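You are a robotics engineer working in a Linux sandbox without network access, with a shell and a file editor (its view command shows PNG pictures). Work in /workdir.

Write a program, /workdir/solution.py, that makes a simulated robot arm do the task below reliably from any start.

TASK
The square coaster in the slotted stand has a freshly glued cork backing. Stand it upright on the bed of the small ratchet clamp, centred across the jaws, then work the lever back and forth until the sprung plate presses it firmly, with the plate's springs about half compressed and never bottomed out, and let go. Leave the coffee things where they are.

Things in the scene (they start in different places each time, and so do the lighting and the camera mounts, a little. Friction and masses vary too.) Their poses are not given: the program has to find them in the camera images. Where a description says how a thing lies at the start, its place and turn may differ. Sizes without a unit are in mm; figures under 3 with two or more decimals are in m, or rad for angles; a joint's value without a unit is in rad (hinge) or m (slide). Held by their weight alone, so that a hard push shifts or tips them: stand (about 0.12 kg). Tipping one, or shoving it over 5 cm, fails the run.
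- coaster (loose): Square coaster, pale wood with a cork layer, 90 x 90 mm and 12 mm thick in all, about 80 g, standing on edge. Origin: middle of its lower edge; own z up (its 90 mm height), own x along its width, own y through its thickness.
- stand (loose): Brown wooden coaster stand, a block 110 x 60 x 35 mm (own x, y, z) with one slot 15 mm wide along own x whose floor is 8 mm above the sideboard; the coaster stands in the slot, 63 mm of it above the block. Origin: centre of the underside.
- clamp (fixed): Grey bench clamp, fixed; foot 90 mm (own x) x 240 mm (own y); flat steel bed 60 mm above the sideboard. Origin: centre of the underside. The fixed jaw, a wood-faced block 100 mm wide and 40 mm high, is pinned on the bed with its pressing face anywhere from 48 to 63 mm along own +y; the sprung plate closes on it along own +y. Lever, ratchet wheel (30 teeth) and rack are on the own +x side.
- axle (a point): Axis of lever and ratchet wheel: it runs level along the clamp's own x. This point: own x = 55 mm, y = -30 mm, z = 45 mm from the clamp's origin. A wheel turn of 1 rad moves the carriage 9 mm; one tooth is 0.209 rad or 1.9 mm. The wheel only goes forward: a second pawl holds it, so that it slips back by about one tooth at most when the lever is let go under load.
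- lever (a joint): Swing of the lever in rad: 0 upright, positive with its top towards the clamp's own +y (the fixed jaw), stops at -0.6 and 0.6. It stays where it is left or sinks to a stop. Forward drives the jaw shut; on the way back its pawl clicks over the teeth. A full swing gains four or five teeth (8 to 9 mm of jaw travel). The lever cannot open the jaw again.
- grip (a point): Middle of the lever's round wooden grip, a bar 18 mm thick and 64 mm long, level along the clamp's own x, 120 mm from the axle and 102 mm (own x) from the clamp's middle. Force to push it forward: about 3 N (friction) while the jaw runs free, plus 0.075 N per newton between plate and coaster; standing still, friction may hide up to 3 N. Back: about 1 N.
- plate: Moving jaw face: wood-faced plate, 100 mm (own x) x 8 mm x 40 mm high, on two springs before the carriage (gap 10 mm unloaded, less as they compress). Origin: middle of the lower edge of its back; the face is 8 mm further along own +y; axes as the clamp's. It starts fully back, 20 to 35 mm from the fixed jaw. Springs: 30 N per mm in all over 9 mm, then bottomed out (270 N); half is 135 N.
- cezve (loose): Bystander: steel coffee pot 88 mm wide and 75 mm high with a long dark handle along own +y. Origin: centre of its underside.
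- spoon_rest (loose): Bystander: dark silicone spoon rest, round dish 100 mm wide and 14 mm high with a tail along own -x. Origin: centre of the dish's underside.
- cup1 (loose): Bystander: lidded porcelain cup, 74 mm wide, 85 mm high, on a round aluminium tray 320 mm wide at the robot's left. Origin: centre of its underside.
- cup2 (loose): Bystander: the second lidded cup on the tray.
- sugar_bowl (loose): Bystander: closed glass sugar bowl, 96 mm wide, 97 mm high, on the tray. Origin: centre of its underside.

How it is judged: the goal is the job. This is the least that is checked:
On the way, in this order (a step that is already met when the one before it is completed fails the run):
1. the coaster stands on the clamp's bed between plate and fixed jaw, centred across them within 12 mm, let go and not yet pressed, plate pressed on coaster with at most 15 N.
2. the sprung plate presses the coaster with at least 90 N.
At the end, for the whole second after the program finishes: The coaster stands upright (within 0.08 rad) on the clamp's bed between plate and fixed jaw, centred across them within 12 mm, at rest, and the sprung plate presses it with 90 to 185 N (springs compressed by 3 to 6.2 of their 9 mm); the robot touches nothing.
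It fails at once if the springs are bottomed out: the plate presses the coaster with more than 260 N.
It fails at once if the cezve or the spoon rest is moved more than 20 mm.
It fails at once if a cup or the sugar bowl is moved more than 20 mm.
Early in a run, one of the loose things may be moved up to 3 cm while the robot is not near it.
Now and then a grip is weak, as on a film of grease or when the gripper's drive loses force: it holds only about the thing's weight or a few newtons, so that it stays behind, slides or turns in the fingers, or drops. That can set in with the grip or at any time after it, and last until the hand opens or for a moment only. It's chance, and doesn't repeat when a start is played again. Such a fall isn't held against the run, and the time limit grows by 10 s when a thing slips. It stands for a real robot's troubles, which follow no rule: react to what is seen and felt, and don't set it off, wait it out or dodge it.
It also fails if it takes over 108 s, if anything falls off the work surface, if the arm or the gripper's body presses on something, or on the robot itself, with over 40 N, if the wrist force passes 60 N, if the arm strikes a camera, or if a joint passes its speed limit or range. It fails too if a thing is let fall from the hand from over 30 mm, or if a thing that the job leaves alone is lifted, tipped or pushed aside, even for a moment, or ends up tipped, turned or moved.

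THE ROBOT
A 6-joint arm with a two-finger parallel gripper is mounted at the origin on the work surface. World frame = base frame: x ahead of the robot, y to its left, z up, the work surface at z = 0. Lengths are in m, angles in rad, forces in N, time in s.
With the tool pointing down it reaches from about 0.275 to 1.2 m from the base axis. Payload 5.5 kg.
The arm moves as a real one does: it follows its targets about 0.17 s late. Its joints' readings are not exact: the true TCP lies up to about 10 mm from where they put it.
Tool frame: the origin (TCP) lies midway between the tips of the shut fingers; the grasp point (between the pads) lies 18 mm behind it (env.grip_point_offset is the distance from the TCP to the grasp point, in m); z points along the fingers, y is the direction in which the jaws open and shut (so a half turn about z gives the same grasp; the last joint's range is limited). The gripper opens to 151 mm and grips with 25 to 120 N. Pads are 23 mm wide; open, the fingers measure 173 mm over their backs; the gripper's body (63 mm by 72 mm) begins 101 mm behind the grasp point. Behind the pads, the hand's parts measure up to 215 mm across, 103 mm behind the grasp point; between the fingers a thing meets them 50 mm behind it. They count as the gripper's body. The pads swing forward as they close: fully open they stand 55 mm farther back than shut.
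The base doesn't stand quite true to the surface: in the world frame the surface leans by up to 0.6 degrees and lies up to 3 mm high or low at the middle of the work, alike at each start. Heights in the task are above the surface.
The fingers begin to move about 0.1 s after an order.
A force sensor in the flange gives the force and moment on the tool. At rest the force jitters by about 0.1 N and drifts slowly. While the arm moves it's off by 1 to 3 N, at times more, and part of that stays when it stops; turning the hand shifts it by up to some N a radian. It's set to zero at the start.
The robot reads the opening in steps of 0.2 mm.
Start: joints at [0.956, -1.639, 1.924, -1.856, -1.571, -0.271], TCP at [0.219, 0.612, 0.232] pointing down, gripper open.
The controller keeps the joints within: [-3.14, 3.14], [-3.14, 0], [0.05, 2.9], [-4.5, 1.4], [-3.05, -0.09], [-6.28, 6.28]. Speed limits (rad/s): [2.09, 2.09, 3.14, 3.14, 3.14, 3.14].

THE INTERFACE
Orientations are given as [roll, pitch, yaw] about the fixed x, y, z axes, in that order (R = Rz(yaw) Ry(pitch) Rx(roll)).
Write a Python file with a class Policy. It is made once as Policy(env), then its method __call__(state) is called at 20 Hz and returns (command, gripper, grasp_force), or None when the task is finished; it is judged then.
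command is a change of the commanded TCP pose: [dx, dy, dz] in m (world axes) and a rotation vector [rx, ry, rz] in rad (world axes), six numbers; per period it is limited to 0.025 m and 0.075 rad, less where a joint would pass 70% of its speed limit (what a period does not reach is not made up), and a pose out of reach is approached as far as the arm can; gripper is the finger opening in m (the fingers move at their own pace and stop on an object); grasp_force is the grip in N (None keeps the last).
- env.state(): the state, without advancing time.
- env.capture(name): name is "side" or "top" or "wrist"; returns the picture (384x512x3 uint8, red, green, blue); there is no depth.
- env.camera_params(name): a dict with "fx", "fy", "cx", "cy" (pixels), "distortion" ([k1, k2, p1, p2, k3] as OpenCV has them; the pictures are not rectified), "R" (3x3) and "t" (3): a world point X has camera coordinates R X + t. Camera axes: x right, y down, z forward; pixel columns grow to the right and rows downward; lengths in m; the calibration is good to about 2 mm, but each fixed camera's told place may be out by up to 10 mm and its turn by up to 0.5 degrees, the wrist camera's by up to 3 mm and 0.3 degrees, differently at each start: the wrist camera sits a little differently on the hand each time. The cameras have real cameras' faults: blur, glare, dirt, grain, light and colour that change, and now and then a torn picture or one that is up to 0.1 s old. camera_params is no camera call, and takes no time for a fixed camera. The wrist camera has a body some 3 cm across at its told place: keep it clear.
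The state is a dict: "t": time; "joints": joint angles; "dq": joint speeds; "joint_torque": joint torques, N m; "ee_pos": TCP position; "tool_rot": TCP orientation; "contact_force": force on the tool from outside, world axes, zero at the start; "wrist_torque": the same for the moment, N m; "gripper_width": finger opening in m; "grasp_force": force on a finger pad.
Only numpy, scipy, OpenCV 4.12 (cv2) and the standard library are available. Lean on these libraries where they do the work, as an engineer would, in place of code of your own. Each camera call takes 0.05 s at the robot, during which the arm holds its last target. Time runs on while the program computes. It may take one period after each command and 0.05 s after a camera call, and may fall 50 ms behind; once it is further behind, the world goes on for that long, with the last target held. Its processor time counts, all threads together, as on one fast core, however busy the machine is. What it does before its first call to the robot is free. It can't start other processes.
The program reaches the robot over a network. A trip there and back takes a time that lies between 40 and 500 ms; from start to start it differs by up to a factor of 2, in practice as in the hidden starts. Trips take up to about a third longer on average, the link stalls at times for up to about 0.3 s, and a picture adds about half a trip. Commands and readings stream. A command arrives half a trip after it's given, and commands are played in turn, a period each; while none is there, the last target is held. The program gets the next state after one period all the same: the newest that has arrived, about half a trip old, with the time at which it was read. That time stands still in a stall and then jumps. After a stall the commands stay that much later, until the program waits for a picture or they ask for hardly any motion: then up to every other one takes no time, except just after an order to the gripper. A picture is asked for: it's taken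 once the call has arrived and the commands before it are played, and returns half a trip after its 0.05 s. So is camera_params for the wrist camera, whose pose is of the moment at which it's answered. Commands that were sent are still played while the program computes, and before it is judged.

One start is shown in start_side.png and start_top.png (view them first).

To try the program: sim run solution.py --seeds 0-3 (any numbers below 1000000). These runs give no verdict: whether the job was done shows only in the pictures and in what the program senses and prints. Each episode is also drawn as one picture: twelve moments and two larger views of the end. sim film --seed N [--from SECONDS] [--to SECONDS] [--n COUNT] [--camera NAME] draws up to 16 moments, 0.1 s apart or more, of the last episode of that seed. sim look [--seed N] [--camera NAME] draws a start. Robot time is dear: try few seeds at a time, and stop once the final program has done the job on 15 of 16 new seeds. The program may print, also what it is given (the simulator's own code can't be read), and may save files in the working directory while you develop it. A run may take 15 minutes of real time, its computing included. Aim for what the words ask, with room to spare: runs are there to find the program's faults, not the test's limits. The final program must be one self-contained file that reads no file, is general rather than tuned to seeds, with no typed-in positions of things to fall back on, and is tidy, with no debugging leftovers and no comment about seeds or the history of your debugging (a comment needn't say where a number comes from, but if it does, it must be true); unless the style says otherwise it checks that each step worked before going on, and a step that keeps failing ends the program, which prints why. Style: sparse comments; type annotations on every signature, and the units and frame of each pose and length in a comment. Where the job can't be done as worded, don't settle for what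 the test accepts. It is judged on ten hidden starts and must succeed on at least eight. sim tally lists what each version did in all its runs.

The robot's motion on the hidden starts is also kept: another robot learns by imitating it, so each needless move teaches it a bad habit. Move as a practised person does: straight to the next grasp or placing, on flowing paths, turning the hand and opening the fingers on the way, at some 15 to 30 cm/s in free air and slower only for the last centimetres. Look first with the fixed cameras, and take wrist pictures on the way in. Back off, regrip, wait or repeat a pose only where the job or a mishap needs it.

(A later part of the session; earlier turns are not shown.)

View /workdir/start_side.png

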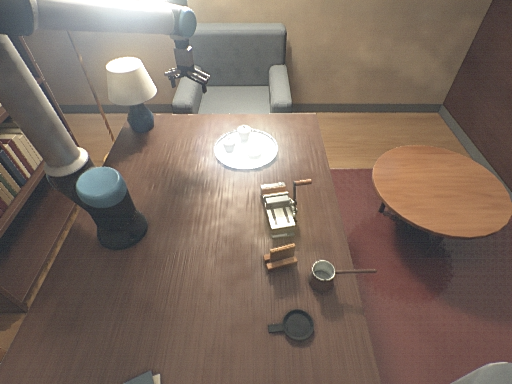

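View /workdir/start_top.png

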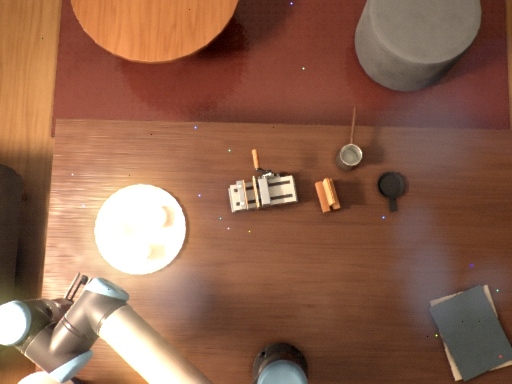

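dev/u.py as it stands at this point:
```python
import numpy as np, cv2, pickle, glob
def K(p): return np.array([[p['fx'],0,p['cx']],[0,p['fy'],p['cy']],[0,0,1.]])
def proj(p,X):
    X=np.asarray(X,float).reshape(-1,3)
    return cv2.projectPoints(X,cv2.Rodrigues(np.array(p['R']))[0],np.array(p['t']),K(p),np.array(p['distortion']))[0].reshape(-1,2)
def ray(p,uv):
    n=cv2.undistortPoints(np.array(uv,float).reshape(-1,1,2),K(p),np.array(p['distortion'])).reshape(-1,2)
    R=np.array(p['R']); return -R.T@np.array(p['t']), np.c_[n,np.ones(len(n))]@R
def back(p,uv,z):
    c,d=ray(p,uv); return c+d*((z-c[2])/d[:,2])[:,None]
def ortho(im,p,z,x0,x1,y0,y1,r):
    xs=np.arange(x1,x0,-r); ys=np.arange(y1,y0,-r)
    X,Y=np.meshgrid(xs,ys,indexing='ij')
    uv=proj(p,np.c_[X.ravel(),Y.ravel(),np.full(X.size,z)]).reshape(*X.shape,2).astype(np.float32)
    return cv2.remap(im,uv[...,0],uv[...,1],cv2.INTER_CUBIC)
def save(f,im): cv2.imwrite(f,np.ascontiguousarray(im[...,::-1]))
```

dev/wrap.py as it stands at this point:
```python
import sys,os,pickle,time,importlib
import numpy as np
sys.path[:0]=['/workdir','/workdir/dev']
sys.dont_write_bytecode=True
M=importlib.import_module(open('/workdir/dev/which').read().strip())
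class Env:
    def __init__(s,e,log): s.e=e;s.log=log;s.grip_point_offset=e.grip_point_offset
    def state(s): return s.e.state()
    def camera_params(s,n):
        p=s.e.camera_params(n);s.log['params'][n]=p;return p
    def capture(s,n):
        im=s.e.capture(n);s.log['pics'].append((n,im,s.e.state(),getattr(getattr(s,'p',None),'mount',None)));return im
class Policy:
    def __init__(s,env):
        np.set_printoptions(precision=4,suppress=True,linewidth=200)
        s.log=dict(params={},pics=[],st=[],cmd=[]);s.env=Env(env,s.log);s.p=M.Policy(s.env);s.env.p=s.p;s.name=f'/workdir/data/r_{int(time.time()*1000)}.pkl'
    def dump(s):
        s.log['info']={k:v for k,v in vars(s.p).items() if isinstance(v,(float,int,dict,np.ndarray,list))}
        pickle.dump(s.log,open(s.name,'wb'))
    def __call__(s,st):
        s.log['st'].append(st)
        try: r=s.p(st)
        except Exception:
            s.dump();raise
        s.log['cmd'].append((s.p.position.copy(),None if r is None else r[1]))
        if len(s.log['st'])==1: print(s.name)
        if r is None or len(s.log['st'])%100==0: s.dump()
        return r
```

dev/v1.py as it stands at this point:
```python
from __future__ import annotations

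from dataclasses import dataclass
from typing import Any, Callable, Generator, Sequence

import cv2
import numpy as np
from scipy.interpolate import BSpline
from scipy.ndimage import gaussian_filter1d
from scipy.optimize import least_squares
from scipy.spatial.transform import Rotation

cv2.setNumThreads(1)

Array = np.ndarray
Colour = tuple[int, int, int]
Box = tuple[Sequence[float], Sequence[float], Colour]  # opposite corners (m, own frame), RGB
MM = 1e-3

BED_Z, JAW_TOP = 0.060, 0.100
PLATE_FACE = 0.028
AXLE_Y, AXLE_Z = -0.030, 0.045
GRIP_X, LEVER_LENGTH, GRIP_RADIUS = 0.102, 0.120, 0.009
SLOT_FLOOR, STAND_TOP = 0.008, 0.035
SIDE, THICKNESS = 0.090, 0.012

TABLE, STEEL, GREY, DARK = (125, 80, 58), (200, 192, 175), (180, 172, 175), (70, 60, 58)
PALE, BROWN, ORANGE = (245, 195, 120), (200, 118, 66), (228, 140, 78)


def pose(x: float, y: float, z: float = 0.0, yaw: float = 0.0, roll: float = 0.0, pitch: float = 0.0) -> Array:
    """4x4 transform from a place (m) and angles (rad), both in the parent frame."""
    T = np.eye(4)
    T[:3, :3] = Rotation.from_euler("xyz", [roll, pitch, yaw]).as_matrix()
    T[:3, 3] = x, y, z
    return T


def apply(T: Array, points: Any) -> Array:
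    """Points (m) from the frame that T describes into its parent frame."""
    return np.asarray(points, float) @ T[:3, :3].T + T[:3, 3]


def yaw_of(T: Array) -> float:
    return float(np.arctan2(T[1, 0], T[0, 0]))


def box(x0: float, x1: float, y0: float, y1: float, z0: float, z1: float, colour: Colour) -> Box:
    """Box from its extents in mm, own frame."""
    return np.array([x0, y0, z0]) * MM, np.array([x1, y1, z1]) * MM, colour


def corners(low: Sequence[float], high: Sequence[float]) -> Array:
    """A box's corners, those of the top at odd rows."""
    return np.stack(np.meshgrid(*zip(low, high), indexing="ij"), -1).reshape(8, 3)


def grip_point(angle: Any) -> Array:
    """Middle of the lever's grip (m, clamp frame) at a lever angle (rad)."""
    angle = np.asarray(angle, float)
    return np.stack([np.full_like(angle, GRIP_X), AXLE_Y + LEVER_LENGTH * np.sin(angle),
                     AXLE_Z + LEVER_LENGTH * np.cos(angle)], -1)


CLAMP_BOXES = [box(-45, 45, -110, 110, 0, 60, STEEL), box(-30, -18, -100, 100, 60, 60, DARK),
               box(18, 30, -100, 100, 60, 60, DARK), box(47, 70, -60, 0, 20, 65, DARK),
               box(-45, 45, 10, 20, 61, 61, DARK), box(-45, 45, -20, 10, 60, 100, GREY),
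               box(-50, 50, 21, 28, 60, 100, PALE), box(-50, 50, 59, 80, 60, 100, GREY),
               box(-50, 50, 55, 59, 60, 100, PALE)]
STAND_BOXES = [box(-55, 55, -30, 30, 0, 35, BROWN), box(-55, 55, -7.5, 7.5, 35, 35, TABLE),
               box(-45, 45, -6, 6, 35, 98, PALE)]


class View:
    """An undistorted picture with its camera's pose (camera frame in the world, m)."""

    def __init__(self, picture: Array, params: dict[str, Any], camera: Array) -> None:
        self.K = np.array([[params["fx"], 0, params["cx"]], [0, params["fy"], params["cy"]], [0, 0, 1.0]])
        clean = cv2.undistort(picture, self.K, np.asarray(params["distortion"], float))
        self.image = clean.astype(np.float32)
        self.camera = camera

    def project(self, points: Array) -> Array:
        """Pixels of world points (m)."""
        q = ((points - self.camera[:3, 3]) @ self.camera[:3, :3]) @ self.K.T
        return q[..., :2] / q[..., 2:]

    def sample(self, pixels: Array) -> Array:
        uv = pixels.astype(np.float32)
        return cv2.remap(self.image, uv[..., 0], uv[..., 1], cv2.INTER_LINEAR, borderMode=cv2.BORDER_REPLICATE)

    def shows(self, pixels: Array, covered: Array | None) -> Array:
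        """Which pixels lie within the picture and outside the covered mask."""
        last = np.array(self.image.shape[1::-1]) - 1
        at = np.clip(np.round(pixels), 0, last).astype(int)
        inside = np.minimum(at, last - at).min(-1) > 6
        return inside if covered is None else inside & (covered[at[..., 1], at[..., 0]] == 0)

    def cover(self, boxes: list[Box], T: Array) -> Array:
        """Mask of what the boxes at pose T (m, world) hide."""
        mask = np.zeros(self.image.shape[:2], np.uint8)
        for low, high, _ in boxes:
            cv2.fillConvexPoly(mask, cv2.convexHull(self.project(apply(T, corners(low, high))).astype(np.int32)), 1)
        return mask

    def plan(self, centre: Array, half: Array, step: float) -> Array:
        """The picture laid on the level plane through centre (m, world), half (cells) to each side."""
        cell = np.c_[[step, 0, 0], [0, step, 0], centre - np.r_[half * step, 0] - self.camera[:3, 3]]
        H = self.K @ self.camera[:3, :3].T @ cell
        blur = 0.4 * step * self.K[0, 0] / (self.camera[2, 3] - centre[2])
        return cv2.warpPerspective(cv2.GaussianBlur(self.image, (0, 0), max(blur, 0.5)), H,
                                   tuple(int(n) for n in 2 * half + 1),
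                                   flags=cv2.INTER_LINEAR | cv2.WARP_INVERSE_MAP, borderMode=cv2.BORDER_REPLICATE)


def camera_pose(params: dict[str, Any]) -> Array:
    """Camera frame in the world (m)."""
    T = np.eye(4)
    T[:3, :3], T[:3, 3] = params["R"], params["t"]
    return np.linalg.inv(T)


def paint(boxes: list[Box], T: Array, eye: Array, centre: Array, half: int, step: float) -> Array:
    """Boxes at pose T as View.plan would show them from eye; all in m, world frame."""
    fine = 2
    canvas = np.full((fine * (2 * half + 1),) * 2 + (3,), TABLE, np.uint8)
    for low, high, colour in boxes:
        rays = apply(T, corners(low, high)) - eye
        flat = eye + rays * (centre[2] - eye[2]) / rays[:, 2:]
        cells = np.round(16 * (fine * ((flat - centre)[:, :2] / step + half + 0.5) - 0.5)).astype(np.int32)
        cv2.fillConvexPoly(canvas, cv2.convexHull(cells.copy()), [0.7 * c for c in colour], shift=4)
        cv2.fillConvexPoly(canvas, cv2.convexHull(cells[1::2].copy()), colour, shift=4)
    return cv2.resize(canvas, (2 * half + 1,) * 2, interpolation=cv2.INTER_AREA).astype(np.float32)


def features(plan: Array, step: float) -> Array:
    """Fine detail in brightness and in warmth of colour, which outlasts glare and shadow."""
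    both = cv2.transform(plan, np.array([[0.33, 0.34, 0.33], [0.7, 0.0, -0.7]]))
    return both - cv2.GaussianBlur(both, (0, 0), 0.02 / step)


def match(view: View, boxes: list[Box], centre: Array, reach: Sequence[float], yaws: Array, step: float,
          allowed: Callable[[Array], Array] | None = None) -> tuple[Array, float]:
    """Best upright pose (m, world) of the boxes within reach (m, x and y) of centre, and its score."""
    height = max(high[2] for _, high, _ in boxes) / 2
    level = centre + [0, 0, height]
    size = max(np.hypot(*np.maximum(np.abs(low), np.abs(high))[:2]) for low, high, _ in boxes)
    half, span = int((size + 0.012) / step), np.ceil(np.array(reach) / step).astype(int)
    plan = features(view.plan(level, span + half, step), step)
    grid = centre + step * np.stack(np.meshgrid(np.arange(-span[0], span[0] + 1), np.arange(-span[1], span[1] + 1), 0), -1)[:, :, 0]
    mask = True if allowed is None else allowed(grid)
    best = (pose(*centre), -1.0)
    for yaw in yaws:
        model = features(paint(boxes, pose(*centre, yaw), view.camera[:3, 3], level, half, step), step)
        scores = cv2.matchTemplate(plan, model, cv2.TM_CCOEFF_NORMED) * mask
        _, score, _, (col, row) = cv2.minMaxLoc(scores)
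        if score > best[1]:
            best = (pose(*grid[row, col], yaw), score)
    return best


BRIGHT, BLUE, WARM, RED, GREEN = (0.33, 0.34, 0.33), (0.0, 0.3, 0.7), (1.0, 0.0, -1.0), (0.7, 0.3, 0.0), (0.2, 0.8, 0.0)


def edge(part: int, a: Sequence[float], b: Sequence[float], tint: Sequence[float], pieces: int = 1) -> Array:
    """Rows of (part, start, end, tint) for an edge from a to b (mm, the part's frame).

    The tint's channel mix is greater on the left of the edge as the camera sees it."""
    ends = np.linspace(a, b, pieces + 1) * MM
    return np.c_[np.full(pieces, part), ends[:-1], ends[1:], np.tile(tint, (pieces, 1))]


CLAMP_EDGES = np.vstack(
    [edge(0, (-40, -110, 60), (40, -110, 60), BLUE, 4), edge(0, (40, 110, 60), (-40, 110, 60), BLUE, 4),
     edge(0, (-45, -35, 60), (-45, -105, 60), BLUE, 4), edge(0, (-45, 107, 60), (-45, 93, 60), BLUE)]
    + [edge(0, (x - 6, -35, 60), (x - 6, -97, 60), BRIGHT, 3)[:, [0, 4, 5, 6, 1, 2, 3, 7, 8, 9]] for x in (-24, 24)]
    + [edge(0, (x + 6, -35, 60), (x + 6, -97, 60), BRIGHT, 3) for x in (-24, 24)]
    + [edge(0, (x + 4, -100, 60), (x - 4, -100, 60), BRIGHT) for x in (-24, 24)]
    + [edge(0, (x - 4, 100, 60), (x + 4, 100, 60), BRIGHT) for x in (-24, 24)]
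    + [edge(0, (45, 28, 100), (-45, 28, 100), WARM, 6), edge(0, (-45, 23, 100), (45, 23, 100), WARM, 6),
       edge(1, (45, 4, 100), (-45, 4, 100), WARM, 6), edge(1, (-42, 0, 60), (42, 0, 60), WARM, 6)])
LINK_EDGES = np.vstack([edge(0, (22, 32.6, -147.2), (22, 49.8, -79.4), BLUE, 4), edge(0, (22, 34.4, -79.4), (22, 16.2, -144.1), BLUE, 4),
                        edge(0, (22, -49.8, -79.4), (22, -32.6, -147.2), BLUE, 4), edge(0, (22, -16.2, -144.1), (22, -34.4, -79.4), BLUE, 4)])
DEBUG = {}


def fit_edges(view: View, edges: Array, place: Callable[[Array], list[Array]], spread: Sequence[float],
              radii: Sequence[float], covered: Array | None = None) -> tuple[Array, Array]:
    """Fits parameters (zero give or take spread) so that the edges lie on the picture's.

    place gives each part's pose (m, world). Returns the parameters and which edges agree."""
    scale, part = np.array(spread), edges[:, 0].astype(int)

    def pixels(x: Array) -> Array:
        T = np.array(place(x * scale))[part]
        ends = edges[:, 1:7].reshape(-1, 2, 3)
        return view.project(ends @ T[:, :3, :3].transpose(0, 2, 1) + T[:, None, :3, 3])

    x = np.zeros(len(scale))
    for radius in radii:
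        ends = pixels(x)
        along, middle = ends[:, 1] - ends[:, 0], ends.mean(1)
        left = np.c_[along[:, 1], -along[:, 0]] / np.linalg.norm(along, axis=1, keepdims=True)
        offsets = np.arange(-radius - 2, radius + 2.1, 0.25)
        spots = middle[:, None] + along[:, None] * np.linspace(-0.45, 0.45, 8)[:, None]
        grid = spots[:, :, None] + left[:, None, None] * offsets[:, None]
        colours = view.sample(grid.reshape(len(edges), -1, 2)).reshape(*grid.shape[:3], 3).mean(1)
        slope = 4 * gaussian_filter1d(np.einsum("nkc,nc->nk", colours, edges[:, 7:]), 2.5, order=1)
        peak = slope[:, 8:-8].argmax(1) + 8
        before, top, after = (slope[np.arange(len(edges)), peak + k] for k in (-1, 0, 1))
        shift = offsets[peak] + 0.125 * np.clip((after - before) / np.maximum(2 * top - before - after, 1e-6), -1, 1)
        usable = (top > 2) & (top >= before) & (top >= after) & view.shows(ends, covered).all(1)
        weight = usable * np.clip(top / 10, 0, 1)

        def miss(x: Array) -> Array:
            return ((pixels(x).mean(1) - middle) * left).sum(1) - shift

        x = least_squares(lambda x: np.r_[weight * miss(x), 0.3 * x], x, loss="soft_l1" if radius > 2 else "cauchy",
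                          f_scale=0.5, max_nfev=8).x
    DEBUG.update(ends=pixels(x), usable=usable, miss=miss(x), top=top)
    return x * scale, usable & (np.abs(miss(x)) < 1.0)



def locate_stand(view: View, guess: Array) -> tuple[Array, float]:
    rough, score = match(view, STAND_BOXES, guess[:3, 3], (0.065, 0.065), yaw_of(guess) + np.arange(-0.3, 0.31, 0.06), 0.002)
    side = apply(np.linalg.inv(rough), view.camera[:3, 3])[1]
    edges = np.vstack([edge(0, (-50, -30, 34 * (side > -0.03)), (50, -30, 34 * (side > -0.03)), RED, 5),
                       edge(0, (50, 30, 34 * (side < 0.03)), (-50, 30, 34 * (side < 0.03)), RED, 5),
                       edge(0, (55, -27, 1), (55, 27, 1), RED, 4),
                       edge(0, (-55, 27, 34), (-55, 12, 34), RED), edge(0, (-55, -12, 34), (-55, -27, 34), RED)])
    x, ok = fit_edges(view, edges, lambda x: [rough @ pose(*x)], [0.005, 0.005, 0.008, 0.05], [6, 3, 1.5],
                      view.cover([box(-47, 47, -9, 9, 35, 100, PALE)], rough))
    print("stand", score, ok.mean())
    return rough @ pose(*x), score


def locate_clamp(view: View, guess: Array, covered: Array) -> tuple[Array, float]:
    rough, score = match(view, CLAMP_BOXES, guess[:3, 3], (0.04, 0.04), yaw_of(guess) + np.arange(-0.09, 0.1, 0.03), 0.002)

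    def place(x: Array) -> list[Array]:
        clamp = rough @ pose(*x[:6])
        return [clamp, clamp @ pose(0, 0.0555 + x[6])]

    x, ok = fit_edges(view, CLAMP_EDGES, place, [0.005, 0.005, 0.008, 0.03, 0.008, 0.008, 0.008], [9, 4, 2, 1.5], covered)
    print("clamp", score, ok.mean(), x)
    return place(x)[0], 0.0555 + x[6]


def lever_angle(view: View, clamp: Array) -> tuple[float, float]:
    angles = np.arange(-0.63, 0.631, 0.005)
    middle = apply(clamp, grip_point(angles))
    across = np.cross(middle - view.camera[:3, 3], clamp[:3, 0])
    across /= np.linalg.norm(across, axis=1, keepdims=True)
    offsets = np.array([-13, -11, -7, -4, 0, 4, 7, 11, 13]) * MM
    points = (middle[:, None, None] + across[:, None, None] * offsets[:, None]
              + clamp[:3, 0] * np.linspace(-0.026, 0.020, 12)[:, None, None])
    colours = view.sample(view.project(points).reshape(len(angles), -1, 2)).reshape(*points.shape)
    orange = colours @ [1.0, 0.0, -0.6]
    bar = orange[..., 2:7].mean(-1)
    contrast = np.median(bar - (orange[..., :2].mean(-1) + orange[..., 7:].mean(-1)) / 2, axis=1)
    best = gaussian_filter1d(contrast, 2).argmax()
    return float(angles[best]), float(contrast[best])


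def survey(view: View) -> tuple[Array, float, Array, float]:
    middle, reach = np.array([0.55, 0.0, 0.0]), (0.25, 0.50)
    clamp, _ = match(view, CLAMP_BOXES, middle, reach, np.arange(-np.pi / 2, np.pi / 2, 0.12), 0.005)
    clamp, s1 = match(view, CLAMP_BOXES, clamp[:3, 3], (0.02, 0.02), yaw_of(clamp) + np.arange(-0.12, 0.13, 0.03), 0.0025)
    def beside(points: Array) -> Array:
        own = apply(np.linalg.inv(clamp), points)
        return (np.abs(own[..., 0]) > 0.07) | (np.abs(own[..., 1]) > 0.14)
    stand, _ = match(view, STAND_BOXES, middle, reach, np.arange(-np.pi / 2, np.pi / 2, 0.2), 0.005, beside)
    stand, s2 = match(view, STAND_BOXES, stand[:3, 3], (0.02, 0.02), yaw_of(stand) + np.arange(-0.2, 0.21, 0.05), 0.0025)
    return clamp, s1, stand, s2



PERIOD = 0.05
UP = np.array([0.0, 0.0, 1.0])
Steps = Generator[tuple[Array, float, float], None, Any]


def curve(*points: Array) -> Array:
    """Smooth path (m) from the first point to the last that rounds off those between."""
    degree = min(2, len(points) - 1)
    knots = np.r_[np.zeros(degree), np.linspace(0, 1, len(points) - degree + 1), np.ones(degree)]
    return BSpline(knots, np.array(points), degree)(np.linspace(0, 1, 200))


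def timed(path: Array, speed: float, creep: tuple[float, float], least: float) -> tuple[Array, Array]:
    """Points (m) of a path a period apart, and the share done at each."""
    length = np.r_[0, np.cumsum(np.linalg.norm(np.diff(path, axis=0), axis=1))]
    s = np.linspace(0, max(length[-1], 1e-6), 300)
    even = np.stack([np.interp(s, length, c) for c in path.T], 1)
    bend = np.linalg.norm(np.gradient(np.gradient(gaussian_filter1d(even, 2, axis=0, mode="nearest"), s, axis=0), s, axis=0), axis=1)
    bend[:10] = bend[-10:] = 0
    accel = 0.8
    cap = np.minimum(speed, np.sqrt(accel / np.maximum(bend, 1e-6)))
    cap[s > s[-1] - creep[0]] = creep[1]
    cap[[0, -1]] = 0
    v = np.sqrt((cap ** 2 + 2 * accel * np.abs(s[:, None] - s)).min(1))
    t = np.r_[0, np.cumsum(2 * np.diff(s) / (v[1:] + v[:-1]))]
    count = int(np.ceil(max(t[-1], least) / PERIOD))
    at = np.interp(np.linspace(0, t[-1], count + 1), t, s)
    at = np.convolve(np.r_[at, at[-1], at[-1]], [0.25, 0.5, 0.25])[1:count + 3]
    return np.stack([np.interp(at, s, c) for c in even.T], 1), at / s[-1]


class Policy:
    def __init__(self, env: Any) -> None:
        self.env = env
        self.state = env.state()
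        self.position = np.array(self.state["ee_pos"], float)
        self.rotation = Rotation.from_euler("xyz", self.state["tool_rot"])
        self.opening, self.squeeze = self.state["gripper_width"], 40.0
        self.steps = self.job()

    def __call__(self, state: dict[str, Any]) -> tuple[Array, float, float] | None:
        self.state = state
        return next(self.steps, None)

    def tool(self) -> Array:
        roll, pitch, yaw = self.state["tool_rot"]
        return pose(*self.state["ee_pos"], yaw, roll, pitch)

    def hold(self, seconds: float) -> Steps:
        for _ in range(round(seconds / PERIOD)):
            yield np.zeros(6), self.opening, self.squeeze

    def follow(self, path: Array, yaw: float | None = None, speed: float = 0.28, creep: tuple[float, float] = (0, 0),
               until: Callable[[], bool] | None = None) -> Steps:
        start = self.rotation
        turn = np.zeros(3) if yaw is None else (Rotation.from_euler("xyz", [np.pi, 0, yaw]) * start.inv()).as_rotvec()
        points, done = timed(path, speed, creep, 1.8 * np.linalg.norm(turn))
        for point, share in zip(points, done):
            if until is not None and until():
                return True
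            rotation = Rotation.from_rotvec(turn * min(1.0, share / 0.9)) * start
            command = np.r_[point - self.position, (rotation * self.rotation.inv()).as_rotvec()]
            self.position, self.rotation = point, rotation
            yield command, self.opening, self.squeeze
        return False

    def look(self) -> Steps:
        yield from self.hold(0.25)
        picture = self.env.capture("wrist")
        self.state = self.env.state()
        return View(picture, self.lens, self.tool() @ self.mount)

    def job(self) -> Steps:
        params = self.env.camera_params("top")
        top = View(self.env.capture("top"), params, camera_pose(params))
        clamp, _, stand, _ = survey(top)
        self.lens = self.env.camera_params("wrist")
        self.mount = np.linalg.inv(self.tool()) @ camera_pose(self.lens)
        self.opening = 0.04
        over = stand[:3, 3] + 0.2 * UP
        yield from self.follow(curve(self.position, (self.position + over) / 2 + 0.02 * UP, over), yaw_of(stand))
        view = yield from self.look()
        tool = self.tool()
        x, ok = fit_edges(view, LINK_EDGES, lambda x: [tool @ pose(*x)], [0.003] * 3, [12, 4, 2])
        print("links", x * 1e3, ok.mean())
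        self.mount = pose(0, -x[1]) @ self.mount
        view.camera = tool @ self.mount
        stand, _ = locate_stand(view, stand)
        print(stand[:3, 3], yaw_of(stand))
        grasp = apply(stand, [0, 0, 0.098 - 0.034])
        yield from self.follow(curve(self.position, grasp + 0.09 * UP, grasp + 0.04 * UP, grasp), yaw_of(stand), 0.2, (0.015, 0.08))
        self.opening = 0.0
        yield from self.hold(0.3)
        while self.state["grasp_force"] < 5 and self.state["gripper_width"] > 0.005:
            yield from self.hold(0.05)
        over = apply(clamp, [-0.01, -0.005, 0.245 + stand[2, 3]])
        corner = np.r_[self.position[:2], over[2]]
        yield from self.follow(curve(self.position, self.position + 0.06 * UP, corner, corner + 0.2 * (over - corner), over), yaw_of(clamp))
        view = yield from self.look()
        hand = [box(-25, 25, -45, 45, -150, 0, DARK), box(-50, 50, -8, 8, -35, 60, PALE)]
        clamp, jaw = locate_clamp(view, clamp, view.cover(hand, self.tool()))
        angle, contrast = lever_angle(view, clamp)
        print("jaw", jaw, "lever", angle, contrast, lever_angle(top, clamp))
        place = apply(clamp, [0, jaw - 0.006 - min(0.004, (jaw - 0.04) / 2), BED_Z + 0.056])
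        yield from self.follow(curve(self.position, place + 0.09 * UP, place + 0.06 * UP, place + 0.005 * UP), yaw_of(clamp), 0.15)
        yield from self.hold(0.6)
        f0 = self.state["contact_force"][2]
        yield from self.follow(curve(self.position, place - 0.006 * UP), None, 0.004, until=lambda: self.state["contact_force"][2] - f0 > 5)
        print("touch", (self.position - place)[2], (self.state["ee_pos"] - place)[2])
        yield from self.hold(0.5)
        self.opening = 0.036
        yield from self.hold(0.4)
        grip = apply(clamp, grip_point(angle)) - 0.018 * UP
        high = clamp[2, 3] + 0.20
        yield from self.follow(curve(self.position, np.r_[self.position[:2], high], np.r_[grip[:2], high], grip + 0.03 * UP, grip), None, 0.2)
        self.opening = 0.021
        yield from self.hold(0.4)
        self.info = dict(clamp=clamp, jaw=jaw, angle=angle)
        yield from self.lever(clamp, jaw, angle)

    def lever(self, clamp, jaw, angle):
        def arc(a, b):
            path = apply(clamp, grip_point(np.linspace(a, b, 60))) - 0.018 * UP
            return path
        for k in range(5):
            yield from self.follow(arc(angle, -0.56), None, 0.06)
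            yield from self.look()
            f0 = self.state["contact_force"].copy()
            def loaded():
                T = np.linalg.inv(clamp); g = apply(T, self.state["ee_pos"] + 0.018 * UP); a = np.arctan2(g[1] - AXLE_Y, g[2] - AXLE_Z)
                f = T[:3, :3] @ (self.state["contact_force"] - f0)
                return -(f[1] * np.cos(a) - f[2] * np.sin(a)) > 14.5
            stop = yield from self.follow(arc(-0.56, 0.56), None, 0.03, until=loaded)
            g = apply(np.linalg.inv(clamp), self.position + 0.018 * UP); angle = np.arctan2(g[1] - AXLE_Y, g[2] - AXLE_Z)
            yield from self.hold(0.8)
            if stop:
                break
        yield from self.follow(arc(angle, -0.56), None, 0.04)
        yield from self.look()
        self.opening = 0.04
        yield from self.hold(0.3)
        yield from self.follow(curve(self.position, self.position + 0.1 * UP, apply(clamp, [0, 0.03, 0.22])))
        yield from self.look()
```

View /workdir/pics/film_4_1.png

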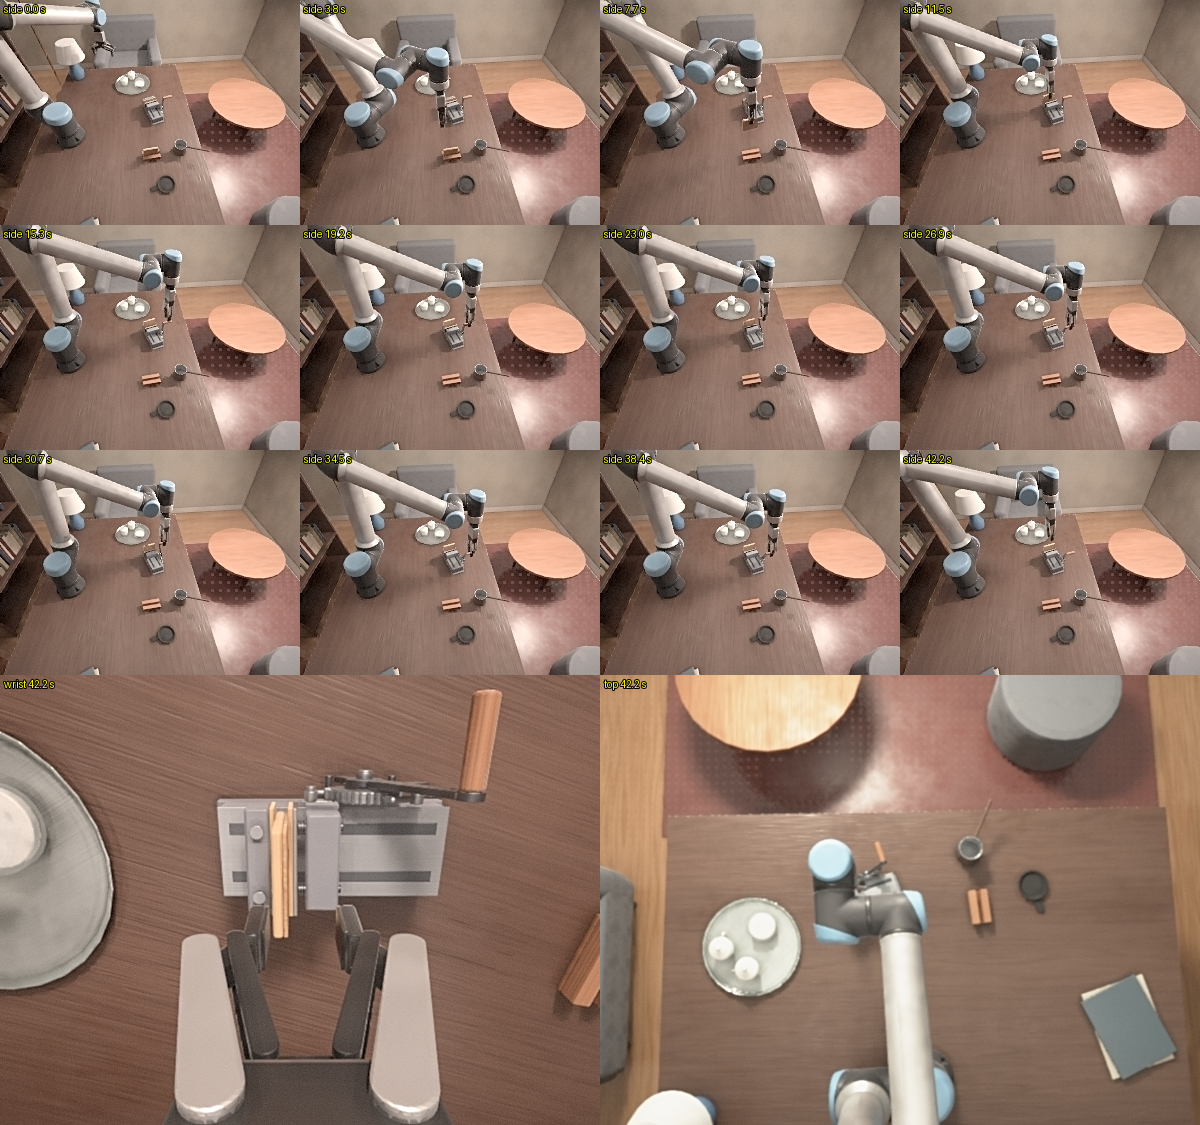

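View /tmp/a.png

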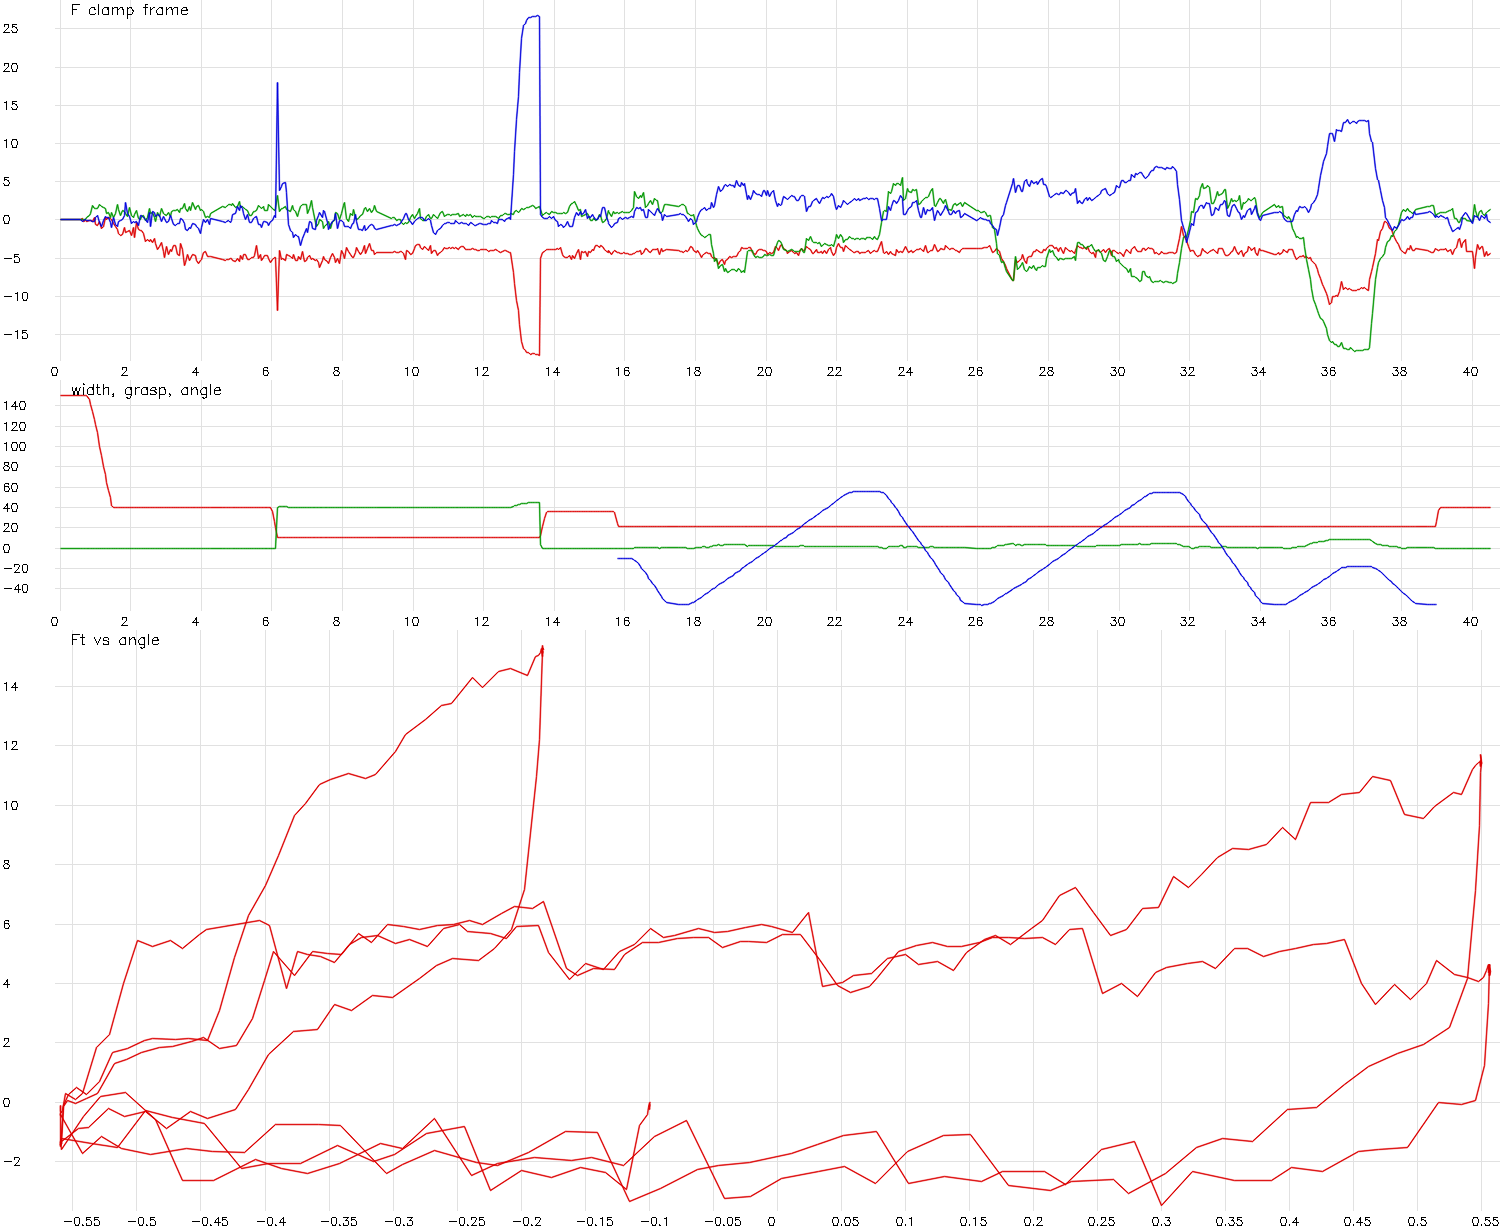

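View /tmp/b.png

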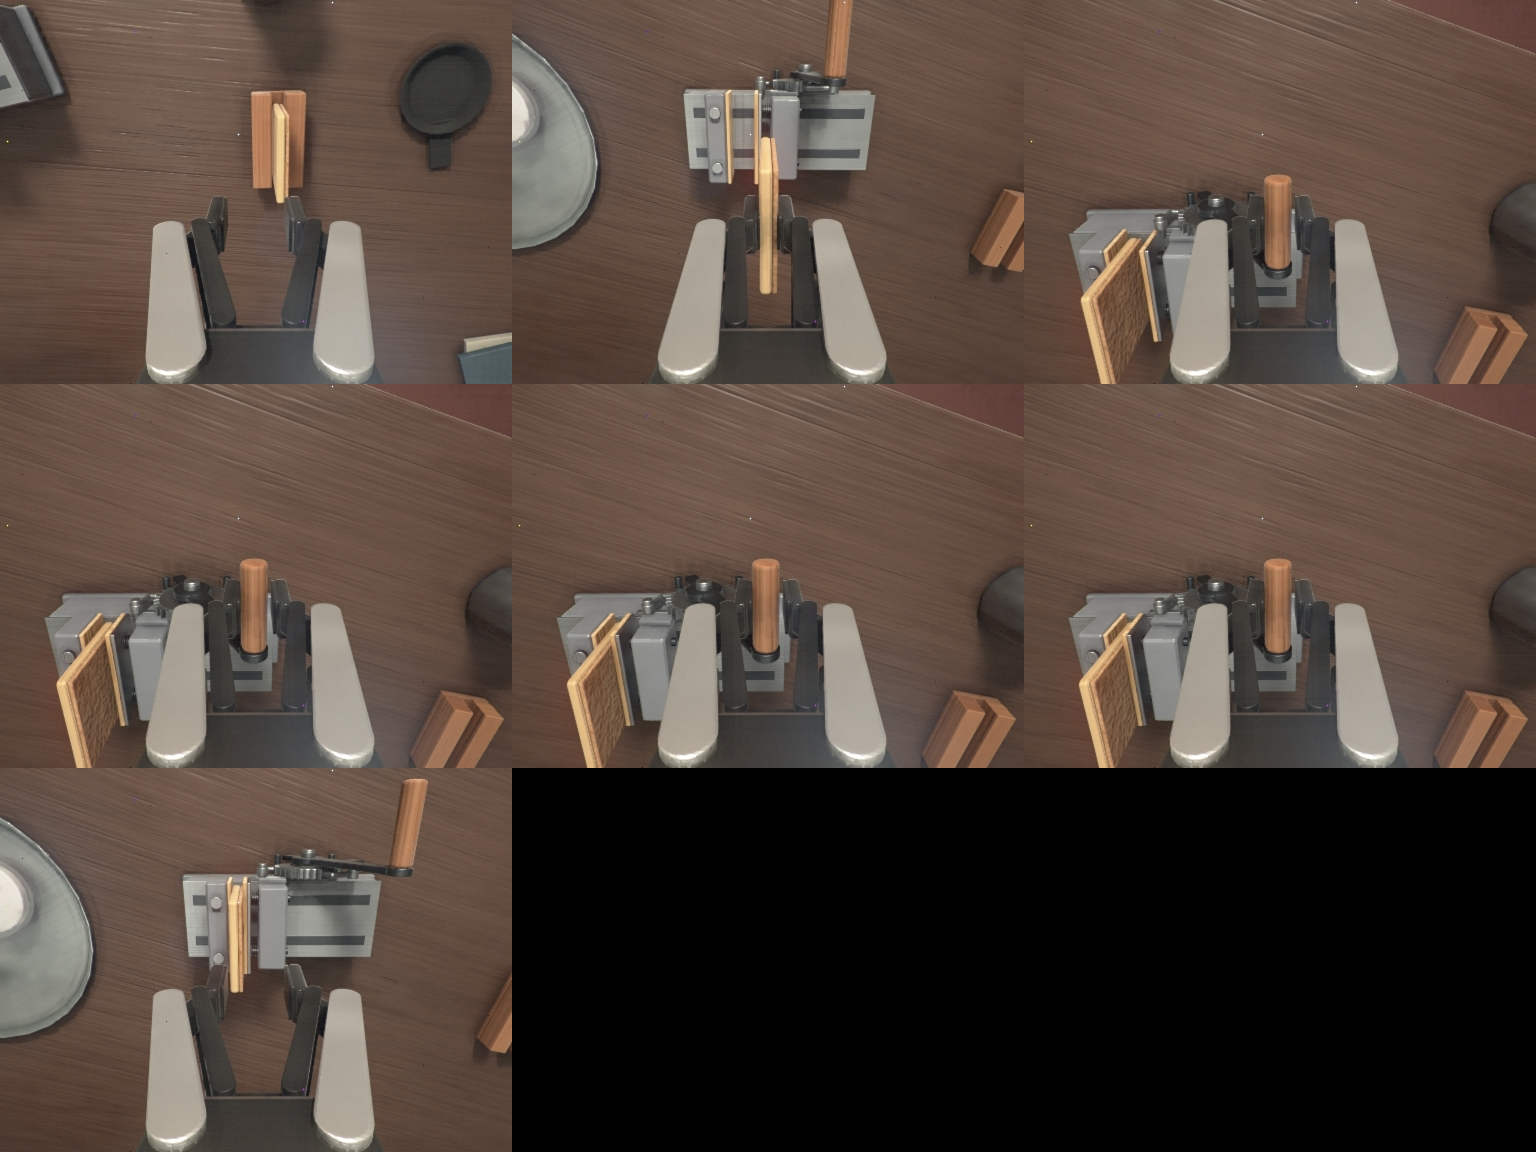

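```bash
cd /workdir; cat > dev/t2.py <<'E'
import sys,glob,pickle;sys.path[:0]=['dev','.']
import u,vis
from v1 import *
np.set_printoptions(precision=2,suppress=True,linewidth=200)
L=pickle.load(open(sorted(glob.glob('data/r_*'))[0],'rb'))
def V(i):
    n,im,st,m=L['pics'][i];T=pose(*st['ee_pos'],st['tool_rot'][2],*st['tool_rot'][:2]);return View(im,L['params']['wrist'],T@m),T
v,T=V(2)
hand = [box(-25, 25, -45, 45, -150, 0, DARK), box(-50, 50, -8, 8, -35, 60, PALE)]
print(locate_clamp(v,pose(.58,.2,0,.32),v.cover(hand,T)));print(DEBUG['miss'],DEBUG['top'])
a=vis.draw(v,DEBUG,6)
z=lambda im,x,y,w,h,k=5: cv2.resize(im[y:y+h,x:x+w],None,fx=k,fy=k,interpolation=cv2.INTER_CUBIC)
u.save('/tmp/a.png',vis.tile([a,np.hstack([z(L['pics'][2][1],220,125,80,180),z(L['pics'][-1][1],190,85,115,180)])],1))
E
python3 dev/t2.py
```

View /tmp/a.png

```text
clamp 0.5335772037506104 0.7358490566037735 [ 0.    0.    0.01 -0.01 -0.   -0.01  0.  ]
(array([[ 0.95, -0.31, -0.01,  0.59],
       [ 0.31,  0.95, -0.  ,  0.18],
       [ 0.01, -0.  ,  1.  ,  0.01],
       [ 0.  ,  0.  ,  0.  ,  1.  ]]), np.float64(0.05705084991455271))
[-0.1  -0.05 -0.03  0.01  0.05  0.01 -0.01 -0.06  0.01 -0.03 -0.09 -0.18 -0.1   0.26  0.33  0.26  0.12  0.13  0.18  0.51  0.73  0.59  0.14  0.35  0.38 -0.23 -0.25 -0.07 -0.13 -0.07 -0.05 -0.08 -0.04
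 -0.09 -0.07 -0.92 -0.89 -0.81 -0.46 -0.39 -0.29 -1.88 -1.87 -1.86 -1.86 -1.85 -1.84  0.22 -0.08 -0.38  0.96 -0.03 -0.04] [30.55 30.52 28.99 27.74 38.07 41.41 42.94 41.48 40.88 48.61 50.25 44.79 44.53 29.64 32.75 30.49 19.64 29.74 31.87 24.19 27.46 25.46 15.16 26.04 28.23 27.37 27.1  33.01 32.51 22.45 22.03 21.37 20.59
 19.55 15.21  3.77  6.79 13.71 20.64 21.95 21.87 17.46 17.7  17.5  18.06 17.61 18.16 12.61 13.48 14.29 13.17 13.81 13.86]
```

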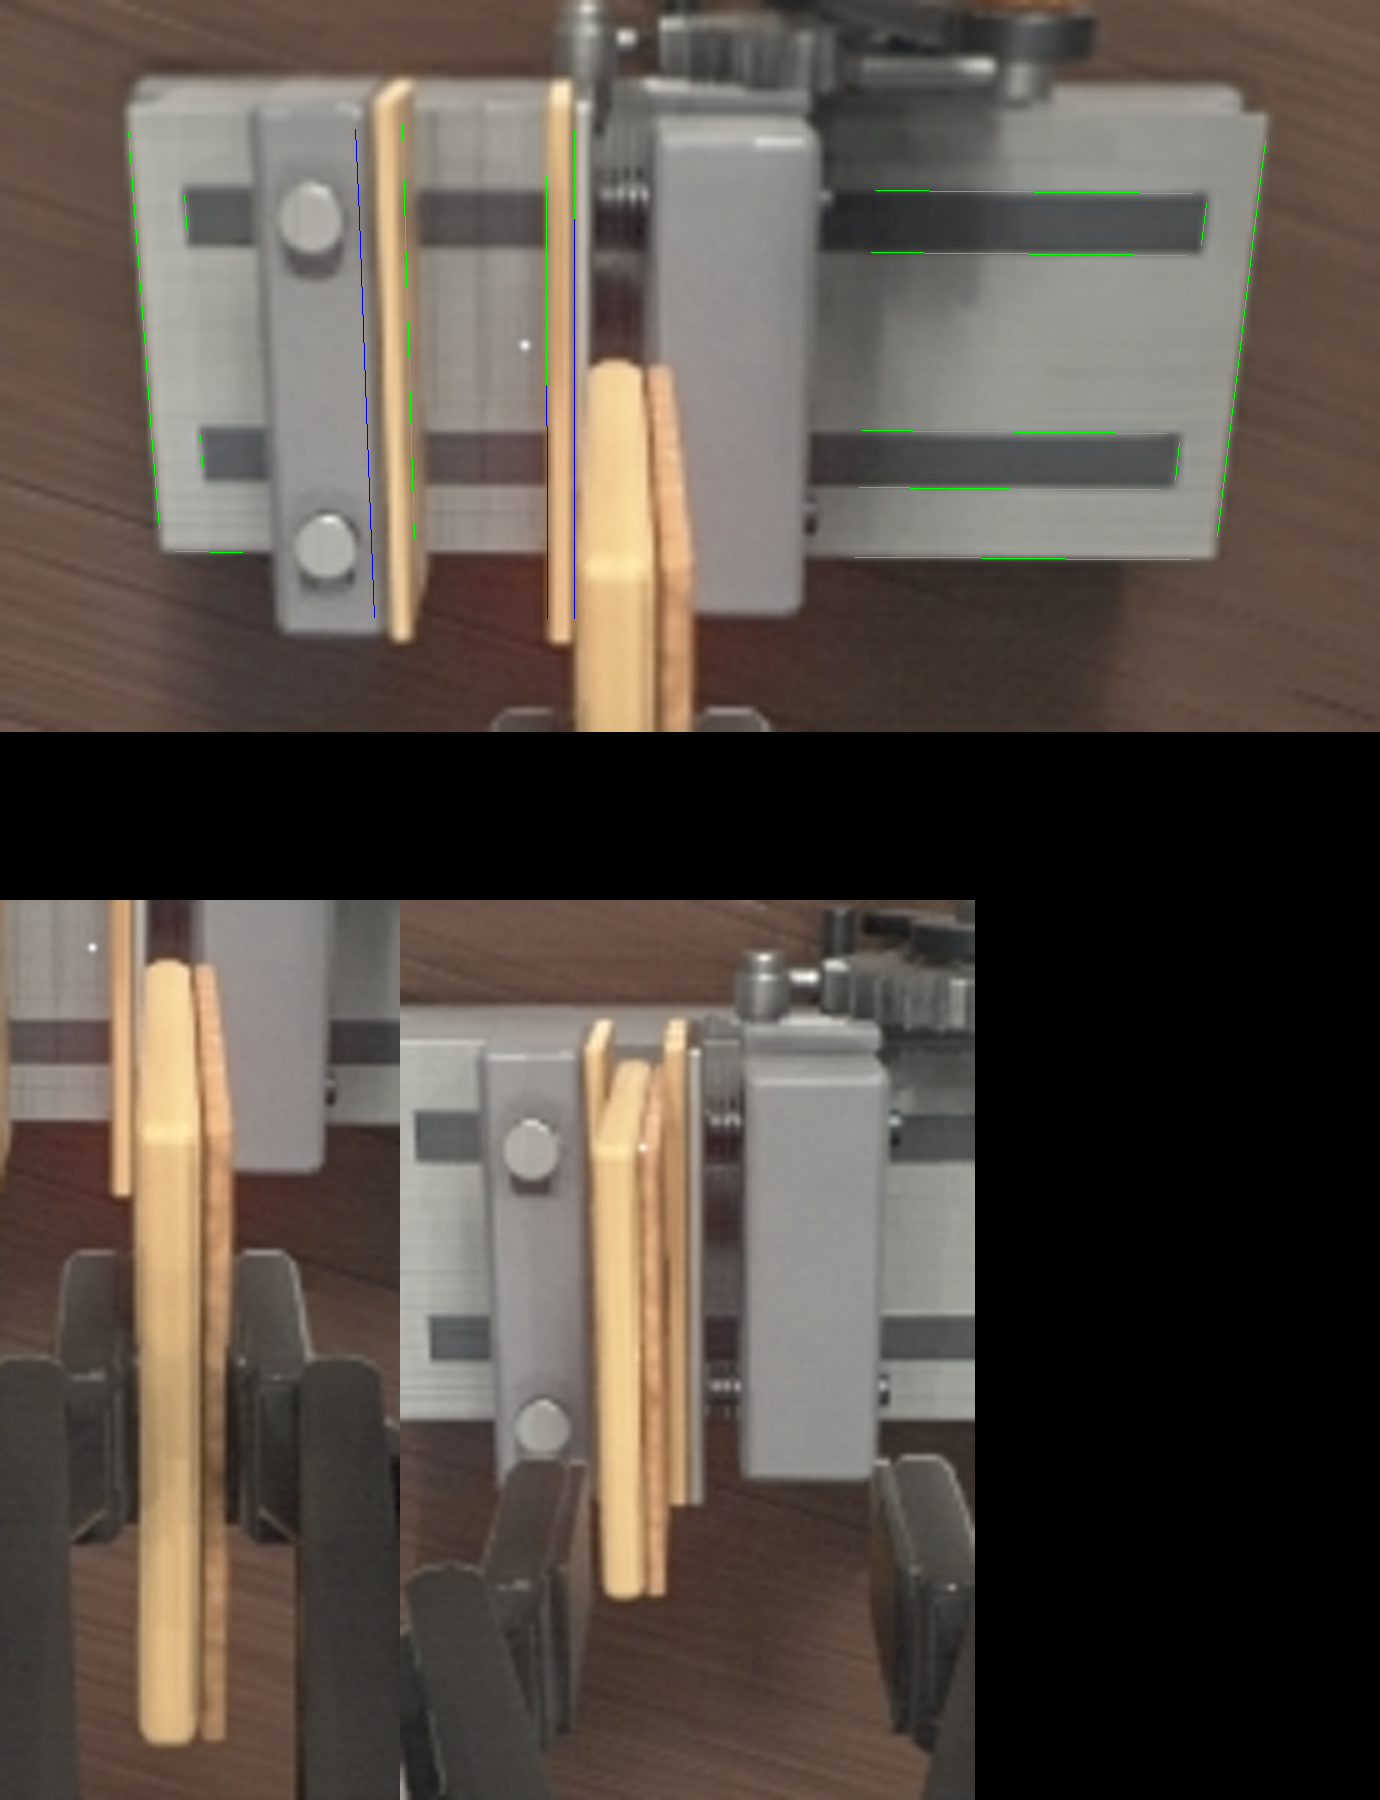

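```bash
cd /workdir; python3 - <<'E'
s=open('dev/v1.py').read()
s=s.replace('''    + [edge(0, (45, 28, 100), (-45, 28, 100), WARM, 6), edge(0, (-45, 23, 100), (45, 23, 100), WARM, 6),
       edge(1, (45, 4, 100), (-45, 4, 100), WARM, 6), edge(1, (-42, 0, 60), (42, 0, 60), WARM, 6)])''','''    + [edge(1, (45, 4, 100), (-45, 4, 100), WARM, 6), edge(2, (45, 28, 100), (-45, 28, 100), WARM, 6)])''')
s=s.replace("return [clamp, clamp @ pose(0, 0.0555 + x[6])]","return [clamp, clamp @ pose(0, 0.0555 + x[6]), clamp @ pose(0, x[7])]")
s=s.replace("0.008, 0.008, 0.008], [9","0.008, 0.008, 0.008, 0.001], [9").replace("return place(x)[0], 0.0555 + x[6]","return place(x)[0], 0.0555 + x[6] - x[7]")
s=s.replace("[-0.01, -0.005, 0.245","[-0.01, -0.015, 0.245").replace('self.state["gripper_width"], 40.0','self.state["gripper_width"], 30.0')
s=s.replace("place - 0.006 * UP), None, 0.004","place - 0.006 * UP), None, 0.003").replace("- f0 > 5)","- f0 > 4)")
s=s.replace("        place = apply(clamp, [0, jaw","        self.place = place = apply(clamp, [0, jaw")
a=s.index("        for k in range(5):")
s=s[:a]+'''        teeth = round(((jaw - 0.04 + 0.00455) / 0.009 - 0.10) / 0.2094)
        print("teeth", teeth, "expect", 30e3 * ((0.10 + 0.2094 * teeth) * 0.009 - (jaw - 0.04)))
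        self.info["teeth"] = teeth
        while teeth:
            n = min(4, teeth); teeth -= n
            back = -0.555 + (4 - n) * 0.2094
            yield from self.follow(arc(angle, back), None, 0.15)
            angle = 0.54
            yield from self.follow(arc(back, angle), None, 0.06)
        yield from self.hold(0.3)
        yield from self.follow(arc(angle, 0.33), None, 0.04)
        self.opening = 0.04
        yield from self.hold(0.2)
        self.opening = 0.13
        yield from self.follow(curve(self.position, self.position + 0.07 * UP))
        yield from self.look()
'''
open('dev/v2.py','w').write(s)
E
echo v2 > dev/which; sim run dev/wrap.py --seeds 2-7
```

```text
seed 2: ran (31.02 s, 0.23 s of it while the program computed)
  peaks (forces smoothed over 0.04 s; joint_speed as a share of its limit): {'wrist_N': 24.12, 'joint_speed': 0.36}
  printed:
    /workdir/data/r_1799219305175.pkl
    links [1.9419 1.8452 1.0668] 0.75
    stand 0.7489936351776123 0.875
    [ 0.4827 -0.288   0.0036] -0.0944686953963767
    clamp 0.5054044723510742 0.8048780487804879 [ 0.0025 -0.0001  0.0083 -0.012   0.0015 -0.0094  0.0034  0.0002]
    jaw 0.05874228579513298 lever -0.43999999999999984 64.45142578125 (-0.3899999999999998, 61.50686523437499)
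    touch -0.002295715447889382 -0.0012892438467075468
    teeth 12 expect 143.18742614601067
seed 3: ran (30.05 s, 0.23 s of it while the program computed)
  peaks (forces smoothed over 0.04 s; joint_speed as a share of its limit): {'wrist_N': 31.65, 'joint_speed': 0.32}
  printed:
    /workdir/data/r_1799219305306.pkl
    links [-3.6644  1.0467 -1.6458] 1.0
    stand 0.6703783869743347 0.9375
    [ 0.6008 -0.3593  0.006 ] 0.2925896411631855
    clamp 0.5822399258613586 0.9024390243902439 [ 0.0019 -0.0021  0.0088  0.004   0.0012 -0.0104 -0.0006  0.001 ]
    jaw 0.053846619196719674 lever -0.31999999999999973 44.72132812500001 (-0.3799999999999998, 41.86284667968749)
    touch -0.0013978577239446982 -0.00023908228975223766
    teeth 9 expect 120.4434240984098
seed 4: ran (29.28 s, 0.23 s of it while the program computed)
  peaks (forces smoothed over 0.04 s; joint_speed as a share of its limit): {'wrist_N': 23.04, 'joint_speed': 0.38}
  printed:
    /workdir/data/r_1799219305175.pkl
    links [-1.7701  1.0862  2.3655] 0.8125
    stand 0.6634798049926758 0.9375
    [ 0.4868 -0.3353  0.0029] 0.4908903994724348
    clamp 0.6015839576721191 0.926829268292683 [ 0.0012 -0.0006  0.0061 -0.0148  0.0043 -0.0041 -0.0014  0.0006]
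    jaw 0.05346691757148745 lever -0.3149999999999997 63.345556640625006 (-0.33499999999999974, 54.671108398437525)
    touch -0.0007992859079815756 0.00025966666427368335
    teeth 9 expect 131.8344728553765
seed 5: ran (28.78 s, 0.23 s of it while the program computed)
  peaks (forces smoothed over 0.04 s; joint_speed as a share of its limit): {'wrist_N': 24.06, 'joint_speed': 0.34}
  printed:
    /workdir/data/r_1799219305175.pkl
    links [3.1329 2.0991 2.1556] 1.0
    stand 0.7376299500465393 0.625
    [ 0.55   -0.283   0.0053] 0.2592843278854234
    clamp 0.5874263048171997 0.8780487804878049 [ 0.0019  0.0007  0.007   0.0051  0.0017 -0.0033 -0.0017  0.0002]
    jaw 0.05365397442224804 lever -0.45499999999999985 57.65573730468751 (-0.44999999999999984, 48.720815429687505)
    touch 0.00039785772394466956 0.0013969078277057678
    teeth 9 expect 126.22276733255875
seed 6: ran (31.87 s, 0.28 s of it while the program computed)
  peaks (forces smoothed over 0.04 s; joint_speed as a share of its limit): {'wrist_N': 38.13, 'joint_speed': 0.34}
  printed:
    /workdir/data/r_1799219330272.pkl
    links [ 3.5371  2.2743 -1.1034] 0.8125
    stand 0.6359442472457886 0.6875
    [ 0.5642 -0.3439  0.0042] 0.18178034002818225
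    clamp 0.5932138562202454 0.9024390243902439 [ 0.0019 -0.0021  0.0104  0.0131 -0.0003 -0.0092  0.002   0.0003]
    jaw 0.05720163335450546 lever -0.12499999999999956 87.03865234375002 (-0.1599999999999996, 52.529638671875)
    touch -0.0046900027117418586 -0.0030580752945593703
    teeth 11 expect 132.86899936483618
seed 7: ran (33.72 s, 0.28 s of it while the program computed)
  peaks (forces smoothed over 0.04 s; joint_speed as a share of its limit): {'wrist_N': 22.26, 'joint_speed': 0.42}
  printed:
    /workdir/data/r_1799219330561.pkl
    links [5.7379 0.8004 0.7192] 0.625
    stand 0.7053459286689758 0.8125
    [ 0.3996 -0.2747  0.0035] -0.14159931044973995
    clamp 0.5625051259994507 0.9024390243902439 [ 0.0031 -0.0023  0.0093 -0.0034  0.0019 -0.0108  0.0058  0.0002]
    jaw 0.06111037234784618 lever 0.3750000000000008 35.0063134765625 (0.34500000000000086, 48.14011230468749)
    touch -0.003193573171834052 -0.0022028479137033152
    teeth 13 expect 128.68282956461468
seed 2 drawn, picture: /workdir/pics/film_10_2.png
seed 3 drawn, picture: /workdir/pics/film_10_3.png
seed 4 drawn, picture: /workdir/pics/film_10_4.png
seed 5 drawn, picture: /workdir/pics/film_10_5.png
seed 6 drawn, picture: /workdir/pics/film_10_6.png
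seed 7 drawn, picture: /workdir/pics/film_10_7.png
6 run
```

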